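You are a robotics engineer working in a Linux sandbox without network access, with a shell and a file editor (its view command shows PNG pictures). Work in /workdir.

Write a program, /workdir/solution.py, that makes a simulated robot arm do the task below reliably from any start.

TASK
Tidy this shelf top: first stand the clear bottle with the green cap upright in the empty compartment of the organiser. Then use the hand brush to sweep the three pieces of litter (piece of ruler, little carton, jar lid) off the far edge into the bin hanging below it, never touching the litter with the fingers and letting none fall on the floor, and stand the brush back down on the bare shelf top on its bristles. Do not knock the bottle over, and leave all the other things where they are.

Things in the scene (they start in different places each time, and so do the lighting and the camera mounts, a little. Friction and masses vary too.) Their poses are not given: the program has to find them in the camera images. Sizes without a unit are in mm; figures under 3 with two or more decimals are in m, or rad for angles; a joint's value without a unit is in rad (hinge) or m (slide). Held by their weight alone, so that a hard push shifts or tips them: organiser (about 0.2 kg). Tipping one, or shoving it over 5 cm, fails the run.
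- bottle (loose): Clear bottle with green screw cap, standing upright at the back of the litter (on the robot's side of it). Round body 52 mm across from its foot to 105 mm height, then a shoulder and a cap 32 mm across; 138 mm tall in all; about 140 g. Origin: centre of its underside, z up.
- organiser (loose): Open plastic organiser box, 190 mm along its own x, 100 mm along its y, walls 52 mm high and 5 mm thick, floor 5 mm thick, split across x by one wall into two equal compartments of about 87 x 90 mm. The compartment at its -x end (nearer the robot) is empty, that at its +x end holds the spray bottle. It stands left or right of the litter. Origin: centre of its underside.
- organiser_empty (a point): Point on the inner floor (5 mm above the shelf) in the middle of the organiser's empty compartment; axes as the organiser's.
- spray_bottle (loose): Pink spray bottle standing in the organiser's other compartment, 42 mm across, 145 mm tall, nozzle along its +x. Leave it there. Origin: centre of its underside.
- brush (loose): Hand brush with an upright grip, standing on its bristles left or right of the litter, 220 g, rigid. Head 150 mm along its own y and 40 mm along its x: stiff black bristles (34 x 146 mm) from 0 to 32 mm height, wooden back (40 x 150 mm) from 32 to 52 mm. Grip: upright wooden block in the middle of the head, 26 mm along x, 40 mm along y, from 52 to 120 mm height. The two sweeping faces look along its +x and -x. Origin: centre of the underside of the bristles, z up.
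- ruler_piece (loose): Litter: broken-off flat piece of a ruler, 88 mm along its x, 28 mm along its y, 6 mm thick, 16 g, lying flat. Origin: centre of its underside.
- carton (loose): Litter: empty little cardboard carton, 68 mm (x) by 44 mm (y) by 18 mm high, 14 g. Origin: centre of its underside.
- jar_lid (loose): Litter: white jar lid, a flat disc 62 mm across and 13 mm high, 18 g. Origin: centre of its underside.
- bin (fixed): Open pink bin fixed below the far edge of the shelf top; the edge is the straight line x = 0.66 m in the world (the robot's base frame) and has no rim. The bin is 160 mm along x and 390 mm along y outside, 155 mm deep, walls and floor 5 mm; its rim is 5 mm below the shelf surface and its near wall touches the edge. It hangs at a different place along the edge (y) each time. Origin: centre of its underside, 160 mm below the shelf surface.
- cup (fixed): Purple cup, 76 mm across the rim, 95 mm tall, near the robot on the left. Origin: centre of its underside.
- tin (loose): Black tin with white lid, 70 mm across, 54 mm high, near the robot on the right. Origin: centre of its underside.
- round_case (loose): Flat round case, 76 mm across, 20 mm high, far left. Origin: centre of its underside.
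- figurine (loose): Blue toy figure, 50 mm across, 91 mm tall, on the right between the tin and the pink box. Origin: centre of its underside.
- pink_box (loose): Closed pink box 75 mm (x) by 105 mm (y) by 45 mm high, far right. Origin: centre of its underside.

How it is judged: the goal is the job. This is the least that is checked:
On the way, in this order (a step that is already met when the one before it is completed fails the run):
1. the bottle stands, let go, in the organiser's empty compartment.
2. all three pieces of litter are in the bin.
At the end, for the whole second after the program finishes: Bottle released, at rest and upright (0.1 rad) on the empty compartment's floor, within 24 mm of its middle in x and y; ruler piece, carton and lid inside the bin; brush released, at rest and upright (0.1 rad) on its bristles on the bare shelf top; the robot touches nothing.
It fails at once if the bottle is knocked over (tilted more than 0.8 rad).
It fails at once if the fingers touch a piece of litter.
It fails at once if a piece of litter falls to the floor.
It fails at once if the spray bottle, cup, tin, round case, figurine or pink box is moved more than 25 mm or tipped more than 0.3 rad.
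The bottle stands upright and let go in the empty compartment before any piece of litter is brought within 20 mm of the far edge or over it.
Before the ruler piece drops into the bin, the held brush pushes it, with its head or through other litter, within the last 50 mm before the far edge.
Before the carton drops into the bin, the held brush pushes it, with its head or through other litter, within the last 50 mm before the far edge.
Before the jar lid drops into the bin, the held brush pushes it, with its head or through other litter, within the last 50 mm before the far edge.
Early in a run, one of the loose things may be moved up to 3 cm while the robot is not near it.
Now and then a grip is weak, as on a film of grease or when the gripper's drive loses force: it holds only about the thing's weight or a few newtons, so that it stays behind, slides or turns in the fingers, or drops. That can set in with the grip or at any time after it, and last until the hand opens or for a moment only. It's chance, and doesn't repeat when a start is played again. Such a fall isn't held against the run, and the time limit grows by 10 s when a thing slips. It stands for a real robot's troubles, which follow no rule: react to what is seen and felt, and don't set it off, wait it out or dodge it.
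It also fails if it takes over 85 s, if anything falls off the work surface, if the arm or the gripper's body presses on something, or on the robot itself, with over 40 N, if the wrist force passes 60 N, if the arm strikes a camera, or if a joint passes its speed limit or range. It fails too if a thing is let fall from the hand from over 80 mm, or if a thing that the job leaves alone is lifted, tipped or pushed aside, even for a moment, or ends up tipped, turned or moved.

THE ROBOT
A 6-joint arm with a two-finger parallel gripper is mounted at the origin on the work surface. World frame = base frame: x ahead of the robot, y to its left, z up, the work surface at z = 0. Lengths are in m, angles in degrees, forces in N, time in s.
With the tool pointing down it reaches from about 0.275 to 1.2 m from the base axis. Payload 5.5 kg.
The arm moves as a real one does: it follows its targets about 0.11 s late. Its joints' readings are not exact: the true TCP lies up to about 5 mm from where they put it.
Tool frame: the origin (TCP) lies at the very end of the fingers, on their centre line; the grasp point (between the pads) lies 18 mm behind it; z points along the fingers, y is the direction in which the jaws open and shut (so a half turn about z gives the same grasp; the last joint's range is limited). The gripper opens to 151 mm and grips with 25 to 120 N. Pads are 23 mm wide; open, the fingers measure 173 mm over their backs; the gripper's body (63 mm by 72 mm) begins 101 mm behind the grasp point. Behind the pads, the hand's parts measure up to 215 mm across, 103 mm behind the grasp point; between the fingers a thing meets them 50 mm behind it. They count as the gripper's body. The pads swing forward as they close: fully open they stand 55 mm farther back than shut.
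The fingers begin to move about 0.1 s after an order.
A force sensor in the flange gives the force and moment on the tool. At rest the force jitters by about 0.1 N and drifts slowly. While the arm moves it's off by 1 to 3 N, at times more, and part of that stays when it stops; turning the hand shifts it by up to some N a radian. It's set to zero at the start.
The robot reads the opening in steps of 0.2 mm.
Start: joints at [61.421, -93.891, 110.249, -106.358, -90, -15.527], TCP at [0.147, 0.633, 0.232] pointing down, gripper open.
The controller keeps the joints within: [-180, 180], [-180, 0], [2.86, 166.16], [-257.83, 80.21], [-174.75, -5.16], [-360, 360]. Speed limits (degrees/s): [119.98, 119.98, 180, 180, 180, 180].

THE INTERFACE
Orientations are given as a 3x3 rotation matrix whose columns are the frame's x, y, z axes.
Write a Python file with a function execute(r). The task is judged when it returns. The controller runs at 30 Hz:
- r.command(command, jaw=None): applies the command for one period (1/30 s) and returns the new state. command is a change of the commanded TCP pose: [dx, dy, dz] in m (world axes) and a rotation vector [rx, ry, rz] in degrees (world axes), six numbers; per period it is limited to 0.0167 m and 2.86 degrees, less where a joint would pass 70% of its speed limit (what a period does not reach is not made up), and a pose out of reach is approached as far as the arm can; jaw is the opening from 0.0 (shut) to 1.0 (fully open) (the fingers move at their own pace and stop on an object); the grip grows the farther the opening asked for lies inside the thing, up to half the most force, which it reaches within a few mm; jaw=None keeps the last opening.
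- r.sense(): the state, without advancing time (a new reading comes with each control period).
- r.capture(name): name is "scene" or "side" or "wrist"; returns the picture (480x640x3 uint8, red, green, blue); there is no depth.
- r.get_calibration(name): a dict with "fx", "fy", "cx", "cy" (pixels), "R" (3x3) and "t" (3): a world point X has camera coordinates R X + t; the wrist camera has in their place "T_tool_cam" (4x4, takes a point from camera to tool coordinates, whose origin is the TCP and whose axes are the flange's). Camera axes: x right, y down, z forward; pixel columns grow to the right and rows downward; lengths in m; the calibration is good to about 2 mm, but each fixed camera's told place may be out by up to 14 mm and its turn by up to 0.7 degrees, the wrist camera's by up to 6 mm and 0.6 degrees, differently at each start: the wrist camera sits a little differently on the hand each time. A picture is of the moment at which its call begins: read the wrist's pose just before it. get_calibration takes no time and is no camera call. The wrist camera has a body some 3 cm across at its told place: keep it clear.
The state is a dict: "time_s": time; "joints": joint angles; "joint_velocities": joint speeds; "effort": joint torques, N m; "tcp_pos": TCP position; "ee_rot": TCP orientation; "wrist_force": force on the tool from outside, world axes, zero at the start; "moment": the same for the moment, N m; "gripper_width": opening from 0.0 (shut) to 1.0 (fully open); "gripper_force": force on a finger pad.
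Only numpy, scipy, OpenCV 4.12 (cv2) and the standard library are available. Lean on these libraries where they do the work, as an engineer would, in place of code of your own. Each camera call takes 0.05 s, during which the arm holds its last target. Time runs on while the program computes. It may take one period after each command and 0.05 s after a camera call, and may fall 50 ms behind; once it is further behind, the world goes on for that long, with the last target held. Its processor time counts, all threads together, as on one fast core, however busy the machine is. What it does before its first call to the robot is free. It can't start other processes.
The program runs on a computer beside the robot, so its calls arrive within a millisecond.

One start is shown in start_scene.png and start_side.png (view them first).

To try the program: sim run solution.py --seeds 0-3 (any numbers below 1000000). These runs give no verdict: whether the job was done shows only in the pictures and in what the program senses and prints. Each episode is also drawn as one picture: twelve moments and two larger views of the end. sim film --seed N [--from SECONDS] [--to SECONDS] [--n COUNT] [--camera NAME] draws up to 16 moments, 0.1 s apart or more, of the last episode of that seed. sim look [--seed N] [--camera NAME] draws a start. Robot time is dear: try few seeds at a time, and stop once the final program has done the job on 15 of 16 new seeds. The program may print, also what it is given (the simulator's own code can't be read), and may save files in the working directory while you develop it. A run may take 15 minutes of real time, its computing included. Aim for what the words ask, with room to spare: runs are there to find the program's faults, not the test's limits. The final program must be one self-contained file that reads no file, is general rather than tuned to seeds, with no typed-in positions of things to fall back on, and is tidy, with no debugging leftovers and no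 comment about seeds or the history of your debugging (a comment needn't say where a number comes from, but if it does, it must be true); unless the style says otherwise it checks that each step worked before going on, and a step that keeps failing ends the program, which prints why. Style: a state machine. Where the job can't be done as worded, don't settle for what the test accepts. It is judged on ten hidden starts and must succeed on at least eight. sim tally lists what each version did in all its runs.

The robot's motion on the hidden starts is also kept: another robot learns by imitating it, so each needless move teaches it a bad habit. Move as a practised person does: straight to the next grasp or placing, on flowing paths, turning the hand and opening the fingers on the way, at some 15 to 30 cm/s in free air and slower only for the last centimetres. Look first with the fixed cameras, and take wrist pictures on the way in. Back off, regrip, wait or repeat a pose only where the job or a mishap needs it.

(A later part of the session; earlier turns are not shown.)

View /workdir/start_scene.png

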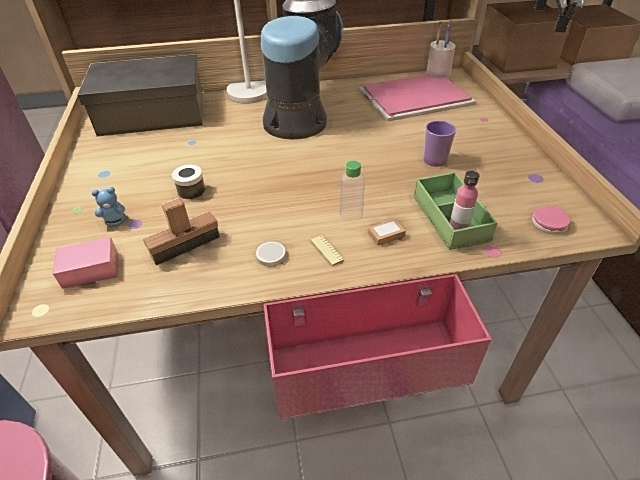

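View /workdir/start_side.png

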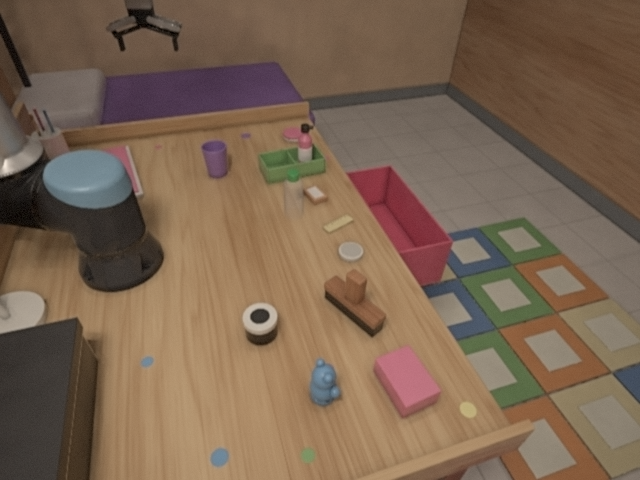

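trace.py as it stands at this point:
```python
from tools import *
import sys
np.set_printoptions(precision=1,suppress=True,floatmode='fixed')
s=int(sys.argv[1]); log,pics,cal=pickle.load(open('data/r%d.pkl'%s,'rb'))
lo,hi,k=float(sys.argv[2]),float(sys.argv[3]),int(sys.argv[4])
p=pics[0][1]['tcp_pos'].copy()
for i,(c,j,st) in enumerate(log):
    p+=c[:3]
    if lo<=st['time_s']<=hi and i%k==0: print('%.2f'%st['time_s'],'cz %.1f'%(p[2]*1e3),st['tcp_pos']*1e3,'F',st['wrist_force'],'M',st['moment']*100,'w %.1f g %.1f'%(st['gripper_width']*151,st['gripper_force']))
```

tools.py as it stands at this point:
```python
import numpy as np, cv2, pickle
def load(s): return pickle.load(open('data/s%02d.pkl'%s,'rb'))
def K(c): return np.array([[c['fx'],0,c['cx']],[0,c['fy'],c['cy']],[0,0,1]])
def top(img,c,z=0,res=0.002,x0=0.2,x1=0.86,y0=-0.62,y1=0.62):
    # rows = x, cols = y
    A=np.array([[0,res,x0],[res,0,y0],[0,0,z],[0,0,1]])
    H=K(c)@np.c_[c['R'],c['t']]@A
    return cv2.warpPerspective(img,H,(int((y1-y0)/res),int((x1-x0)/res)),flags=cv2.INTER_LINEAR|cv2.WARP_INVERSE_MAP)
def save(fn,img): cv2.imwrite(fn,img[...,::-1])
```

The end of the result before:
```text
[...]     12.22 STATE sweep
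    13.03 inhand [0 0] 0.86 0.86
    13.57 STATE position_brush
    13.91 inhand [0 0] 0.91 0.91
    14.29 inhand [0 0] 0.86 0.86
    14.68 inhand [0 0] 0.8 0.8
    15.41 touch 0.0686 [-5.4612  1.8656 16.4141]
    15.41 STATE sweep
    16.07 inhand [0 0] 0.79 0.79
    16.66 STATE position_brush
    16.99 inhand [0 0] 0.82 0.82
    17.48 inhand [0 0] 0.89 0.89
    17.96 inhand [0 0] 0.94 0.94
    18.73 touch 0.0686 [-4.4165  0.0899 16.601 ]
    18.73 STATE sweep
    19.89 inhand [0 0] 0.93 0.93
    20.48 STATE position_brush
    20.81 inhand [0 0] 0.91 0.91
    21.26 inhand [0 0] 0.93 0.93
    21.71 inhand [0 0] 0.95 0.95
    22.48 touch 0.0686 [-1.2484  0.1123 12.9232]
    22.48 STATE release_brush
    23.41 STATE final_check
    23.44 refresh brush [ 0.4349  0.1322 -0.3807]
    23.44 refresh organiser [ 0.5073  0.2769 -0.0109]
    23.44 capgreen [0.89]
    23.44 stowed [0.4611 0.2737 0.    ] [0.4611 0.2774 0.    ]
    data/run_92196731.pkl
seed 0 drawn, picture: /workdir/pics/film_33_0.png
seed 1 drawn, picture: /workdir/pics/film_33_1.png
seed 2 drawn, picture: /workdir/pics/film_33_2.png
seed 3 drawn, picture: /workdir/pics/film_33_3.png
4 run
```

```bash
cd /workdir; python3 trace.py 1 5.9 8.1 3; echo; python3 trace.py 1 12.9 15.1 3; echo; python3 trace.py 1 16 19.3 2; sim film --seed 1 --from 12.5 --to 21 --n 12
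```

View /workdir/pics/film_33_1.png

```text
6.04 cz 147.1 [ 450.6 -292.4  148.4] F [-6.3 -1.4 -1.1] M [-17.8   6.7  -1.5] w 49.8 g 44.3
6.14 cz 144.7 [ 451.6 -301.9  147.3] F [-6.3 -1.5 -1.5] M [-35.6   4.5  -0.9] w 50.0 g 34.2
6.24 cz 134.1 [ 451.9 -303.9  143.8] F [-6.6 -0.0  0.4] M [-8.5  5.2  0.1] w 50.0 g 34.0
6.34 cz 121.3 [ 451.9 -304.0  133.8] F [-7.2 -0.4 -1.7] M [-3.4  6.5 -1.2] w 50.0 g 34.0
6.44 cz 113.5 [ 451.8 -303.8  121.9] F [-5.9 -0.1 -2.5] M [-4.2  5.4 -1.4] w 50.0 g 33.9
6.54 cz 110.6 [ 451.6 -303.6  114.1] F [-6.5  0.2 -2.6] M [-2.7  7.0 -1.3] w 50.0 g 33.9
6.64 cz 108.2 [ 451.6 -303.7  110.5] F [-6.4 -0.4 -1.5] M [-3.2  4.6 -1.9] w 50.0 g 33.9
6.74 cz 105.8 [ 451.7 -303.8  108.1] F [-6.4 -0.8 -1.2] M [-3.6  6.0 -1.7] w 50.0 g 33.9
6.84 cz 103.4 [ 451.7 -303.8  105.7] F [-6.5  0.1 -2.1] M [-3.5  3.9  0.1] w 50.0 g 33.9
6.94 cz 101.0 [ 451.7 -303.8  103.3] F [-6.3  0.0 -1.3] M [-3.4  4.0 -1.1] w 50.0 g 33.9
7.04 cz 98.6 [ 451.7 -303.8  100.9] F [-6.1 -0.3 -1.7] M [-4.3  6.7 -2.4] w 50.0 g 33.9
7.14 cz 96.2 [ 451.7 -303.8   98.5] F [-6.5 -0.2 -1.4] M [-4.0  5.0 -2.2] w 50.0 g 33.9
7.24 cz 93.8 [ 451.7 -303.8   96.1] F [-6.5 -0.6 -1.9] M [-3.9  4.9 -2.3] w 50.0 g 33.9
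7.34 cz 91.4 [ 451.7 -303.8   93.7] F [-6.8 -0.3 -1.4] M [-3.7  5.4 -1.6] w 50.0 g 33.9
7.44 cz 89.0 [ 451.7 -303.8   91.3] F [-6.8 -0.2 -1.3] M [-3.5  6.8 -1.7] w 50.0 g 33.9
7.54 cz 86.6 [ 451.7 -303.8   88.9] F [-6.8 -0.3 -1.4] M [-2.9  5.6 -1.3] w 50.0 g 33.9
7.64 cz 84.2 [ 451.7 -303.8   86.5] F [-6.5 -0.6 -1.4] M [-3.1  4.6 -2.2] w 50.0 g 33.9
7.74 cz 81.8 [ 451.9 -304.0   84.4] F [-6.4  0.3  4.7] M [33.0  6.6 -0.6] w 50.2 g 34.2
7.84 cz 79.4 [ 452.0 -304.1   82.1] F [-7.0  1.1  3.9] M [32.9 12.6 -1.3] w 50.2 g 34.0
7.94 cz 81.4 [ 452.8 -305.0   81.0] F [-11.4   6.3  41.8] M [287.6 208.3   1.8] w 49.6 g 60.4
8.04 cz 81.4 [ 452.3 -304.5   81.4] F [-7.1 -0.1 -0.3] M [ 3.3 12.5 -1.0] w 53.1 g 0.0

12.94 cz 98.3 [508.0 235.6  98.3] F [ 2.6  2.6 -1.1] M [-0.5 -1.9 -2.4] w 24.3 g 60.7
13.04 cz 98.3 [498.6 215.7  98.3] F [ 1.1  2.0 -0.7] M [-0.6 -4.8 -1.8] w 24.8 g 48.9
13.14 cz 98.3 [489.6 196.7  98.2] F [-0.1 -0.9 -1.0] M [-76.4  33.3  -1.0] w 25.2 g 29.0
13.24 cz 98.3 [483.5 189.8  98.3] F [ 4.0  0.7 -1.9] M [-27.8 -32.6  -1.7] w 25.2 g 28.7
13.34 cz 98.3 [472.2 188.9  98.2] F [ 2.0  0.8 -2.2] M [-3.4  5.1 -1.4] w 25.2 g 28.7
13.44 cz 98.3 [463.0 188.9  98.1] F [-0.7  1.1 -2.3] M [-1.8 34.2 -2.4] w 25.2 g 28.7
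13.54 cz 98.3 [461.1 188.9  98.2] F [ 1.3  1.5 -1.8] M [-1.9  6.0 -1.8] w 25.2 g 28.7
13.64 cz 97.6 [460.9 188.9  98.2] F [ 1.6  1.4 -1.9] M [-2.7  0.4 -2.3] w 25.2 g 28.7
13.74 cz 95.2 [460.9 188.9  97.3] F [ 1.9  1.3 -1.4] M [-2.2 -2.2 -2.0] w 25.2 g 28.7
13.84 cz 92.8 [460.9 188.9  95.1] F [ 1.5  1.4 -2.3] M [-1.7 -1.0 -1.1] w 25.2 g 28.7
13.94 cz 90.4 [460.9 188.9  92.7] F [ 1.3  1.5 -2.0] M [-1.7 -0.8 -1.6] w 25.2 g 28.7
14.04 cz 88.0 [460.8 188.9  90.3] F [ 1.5  1.1 -1.3] M [-1.1 -1.5 -2.0] w 25.2 g 28.7
14.14 cz 85.6 [460.8 188.9  87.9] F [ 1.3  1.4 -1.5] M [ 0.0 -0.5 -2.4] w 25.2 g 28.7
14.24 cz 83.2 [460.8 188.9  85.5] F [ 1.4  1.5 -1.2] M [-1.3 -0.7 -2.6] w 25.2 g 28.7
14.34 cz 80.8 [460.8 188.9  83.1] F [ 1.0  1.3 -1.4] M [-0.3 -0.4 -1.8] w 25.2 g 28.7
14.44 cz 78.4 [460.8 188.9  80.7] F [ 1.0  1.6 -2.3] M [-1.3  0.5 -0.7] w 25.2 g 28.7
14.54 cz 76.0 [460.8 188.9  78.3] F [ 1.4  1.7 -1.7] M [-1.1 -0.2 -1.0] w 25.2 g 28.7
14.64 cz 73.6 [460.8 188.9  75.9] F [ 1.3  1.7 -1.3] M [-1.4  0.1 -1.9] w 25.2 g 28.7
14.74 cz 71.2 [460.8 188.9  73.5] F [ 1.3  1.1 -1.4] M [-1.5 -0.8 -1.8] w 25.2 g 28.7
14.84 cz 68.8 [460.9 188.9  71.1] F [ 1.5  1.6 -1.0] M [-0.9 -1.5 -1.2] w 25.2 g 28.8
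14.94 cz 69.8 [461.0 188.9  68.9] F [-0.1  1.2  2.9] M [-3.2 42.2 -1.5] w 25.2 g 28.8
15.04 cz 69.8 [460.8 188.9  69.1] F [1.3 1.2 0.4] M [-1.7  1.7 -1.7] w 29.0 g 0.0

16.04 cz 68.0 [460.5 188.2  68.1] F [ 0.9  1.3 -0.1] M [-1.3 -0.3 -0.2] w 60.0 g 0.0
16.11 cz 68.0 [460.5 188.2  68.0] F [0.9 0.9 0.0] M [-2.0  0.4 -0.3] w 51.1 g 0.0
16.23 cz 68.0 [460.5 188.2  68.0] F [0.8 1.3 0.2] M [-1.1 -1.4 -0.3] w 32.3 g 0.0
16.29 cz 68.0 [460.9 188.2  68.4] F [5.0 2.2 1.9] M [ 16.2 -98.8  -2.1] w 24.3 g 60.5
16.36 cz 68.0 [460.9 188.2  68.3] F [1.1 1.0 4.2] M [-9.9  3.5 -1.4] w 24.3 g 61.4
16.48 cz 68.1 [460.9 188.2  68.3] F [1.1 1.0 4.2] M [-7.8  2.7 -0.7] w 24.3 g 61.4
16.54 cz 70.7 [460.8 188.2  68.4] F [ 1.6  1.3 -1.1] M [ -1.0 -18.3  -1.6] w 24.3 g 60.6
16.61 cz 78.1 [460.2 188.2  69.6] F [ 1.3  1.2 -3.8] M [-3.0  1.1 -1.4] w 24.3 g 60.4
16.68 cz 87.9 [459.9 188.1  74.5] F [ 1.0  1.3 -3.6] M [-0.4  1.8  0.2] w 24.3 g 60.4
16.74 cz 95.4 [460.0 187.5  82.7] F [ 1.4  3.2 -2.1] M [15.2  1.4 -2.2] w 24.3 g 60.4
16.86 cz 98.3 [460.5 179.9  95.3] F [ 2.0  0.9 -0.7] M [-20.8  -7.4  -2.5] w 24.3 g 60.5
16.93 cz 98.3 [460.3 172.0  97.7] F [ 2.3  3.6 -0.6] M [39.2 -3.9 -1.8] w 24.3 g 60.5
17.04 cz 98.0 [459.4 151.7  98.2] F [ 0.9  3.2 -1.9] M [35.7  2.3 -1.7] w 24.3 g 60.4
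17.11 cz 94.9 [459.1 141.8  98.0] F [ 1.0 -0.1 -1.2] M [-34.7   1.4  -1.6] w 24.3 g 60.4
17.18 cz 87.8 [459.0 135.2  96.1] F [ 1.6  0.1 -0.7] M [-35.1   2.1  -1.1] w 24.3 g 60.5
17.24 cz 79.3 [459.1 132.1  91.0] F [ 1.2 -0.3 -1.2] M [-21.0  -0.4  -1.6] w 24.3 g 60.5
17.36 cz 71.1 [458.6 131.0  77.8] F [ 1.1  0.2 -5.0] M [-4.5  5.6 -2.5] w 24.3 g 60.4
17.43 cz 70.0 [458.3 130.9  73.2] F [ 0.8  0.7 -3.1] M [-3.4  0.2 -0.9] w 24.3 g 60.4
17.49 cz 69.1 [458.3 130.9  70.8] F [ 1.4  0.9 -2.3] M [-1.6 -0.2 -1.3] w 24.3 g 60.4
17.56 cz 68.2 [458.4 130.9  69.5] F [ 1.0  1.2 -2.0] M [-1.6 -0.1 -1.6] w 24.3 g 60.4
17.62 cz 67.4 [458.5 130.9  68.5] F [ 0.8  1.2 -1.7] M [-2.1 -1.0 -1.3] w 24.3 g 60.4
17.69 cz 66.5 [458.9 130.9  68.0] F [-0.7  1.6  6.4] M [ 3.9 79.5 -1.3] w 24.3 g 61.6
17.76 cz 65.6 [459.0 130.9  67.3] F [-0.7  1.4  6.5] M [-0.1 68.9  1.0] w 24.3 g 61.6
17.82 cz 64.8 [459.0 130.9  66.4] F [-0.6  1.4  6.5] M [-0.6 72.4 -0.9] w 24.3 g 61.6
17.89 cz 63.9 [459.0 130.9  65.6] F [-0.5  1.4  6.8] M [-1.1 71.3 -0.2] w 24.3 g 61.6
17.96 cz 63.0 [459.0 130.9  64.7] F [-0.8  1.2  6.1] M [-2.1 71.3 -1.5] w 24.3 g 61.6
18.02 cz 62.2 [459.0 130.9  63.8] F [-0.8  1.1  6.4] M [-1.2 73.4  0.9] w 24.3 g 61.6
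18.09 cz 61.3 [459.0 130.9  63.0] F [-0.5  0.7  6.6] M [-1.1 73.5 -1.0] w 24.3 g 61.6
18.16 cz 60.5 [459.0 130.9  62.1] F [-0.7  0.7  6.6] M [-2.2 74.0 -0.4] w 24.3 g 61.6
18.23 cz 60.3 [459.0 130.9  61.3] F [-0.8  0.6  6.6] M [-1.9 68.2 -1.6] w 24.3 g 61.6
18.29 cz 60.3 [459.0 130.9  60.8] F [-0.4  0.8  6.3] M [-1.8 63.6 -2.5] w 24.3 g 61.6
18.36 cz 60.3 [459.0 130.9  60.7] F [-0.7  0.9  6.5] M [-1.5 71.2 -1.2] w 24.3 g 61.6
18.43 cz 60.3 [459.0 130.9  60.7] F [-0.7  0.8  6.6] M [-0.0 69.4 -1.7] w 24.3 g 61.6
18.49 cz 60.3 [459.0 130.9  60.7] F [-0.8  0.8  6.6] M [-1.4 71.0 -0.5] w 24.3 g 61.6
18.56 cz 60.3 [459.0 130.9  60.6] F [-0.8  0.6  6.4] M [-0.0 72.3 -1.3] w 24.3 g 61.6
18.62 cz 60.3 [459.0 130.9  60.7] F [-0.8  0.6  6.5] M [-3.2 73.1 -1.8] w 24.3 g 61.6
18.69 cz 60.3 [459.0 130.9  60.6] F [-0.6  0.8  6.4] M [-2.4 73.4 -0.9] w 24.3 g 61.6
18.76 cz 60.3 [459.0 130.9  60.6] F [-0.8  0.6  6.6] M [-1.2 71.9 -1.5] w 24.3 g 61.6
18.82 cz 60.3 [459.0 130.9  60.6] F [-0.7  0.7  6.6] M [-0.7 74.5 -1.2] w 24.3 g 61.6
18.89 cz 60.3 [459.0 130.9  60.6] F [-0.8  0.7  6.4] M [-2.0 72.0 -1.2] w 24.3 g 61.6
18.96 cz 60.3 [459.0 130.9  60.6] F [-0.6  0.6  6.5] M [-1.7 72.6 -1.1] w 24.3 g 61.6
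19.02 cz 60.3 [458.9 130.9  60.5] F [0.6 0.8 0.3] M [-1.8  3.5 -1.2] w 28.1 g 0.0
19.09 cz 60.3 [458.7 130.9  60.4] F [1.0 0.7 0.2] M [-2.2  1.7 -1.4] w 38.7 g 0.0
19.16 cz 60.3 [458.7 130.9  60.3] F [1.0 0.7 0.3] M [-1.9 -0.1 -1.1] w 49.3 g 0.0
19.23 cz 60.3 [458.7 130.9  60.3] F [1.1 0.7 0.2] M [-1.6  0.2 -0.8] w 59.1 g 0.0
19.29 cz 60.3 [458.7 130.9  60.3] F [1.1 0.8 0.1] M [-1.7 -1.6 -1.9] w 60.0 g 0.0
picture: /workdir/pics/part_0_1.png
```

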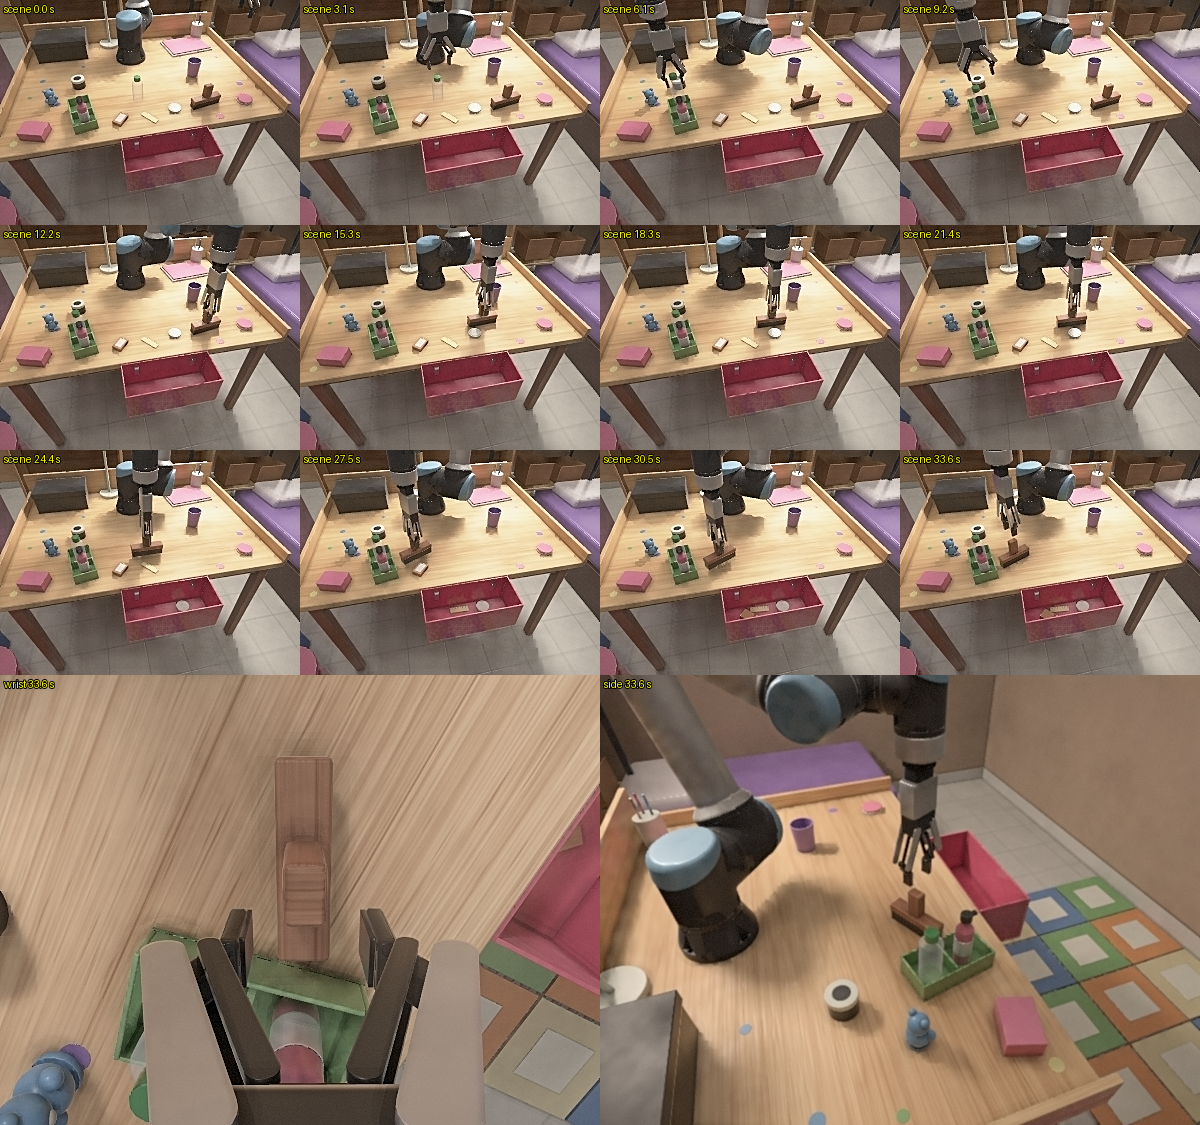

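```bash
cd /workdir; python3 - <<'E'
from tools import *
rows=[]
for s in (0,1):
    log,pics,cal=pickle.load(open('data/r%d.pkl'%s,'rb'))
    W=[im[80:410,270:400] for n,st,im in pics if n=='wrist' and st['time_s']>(11 if s==0 else 20.2)][:14]
    rows.append(np.hstack(W))
save('pics/a.png',np.vstack(rows))
E
```

View /workdir/pics/a.png

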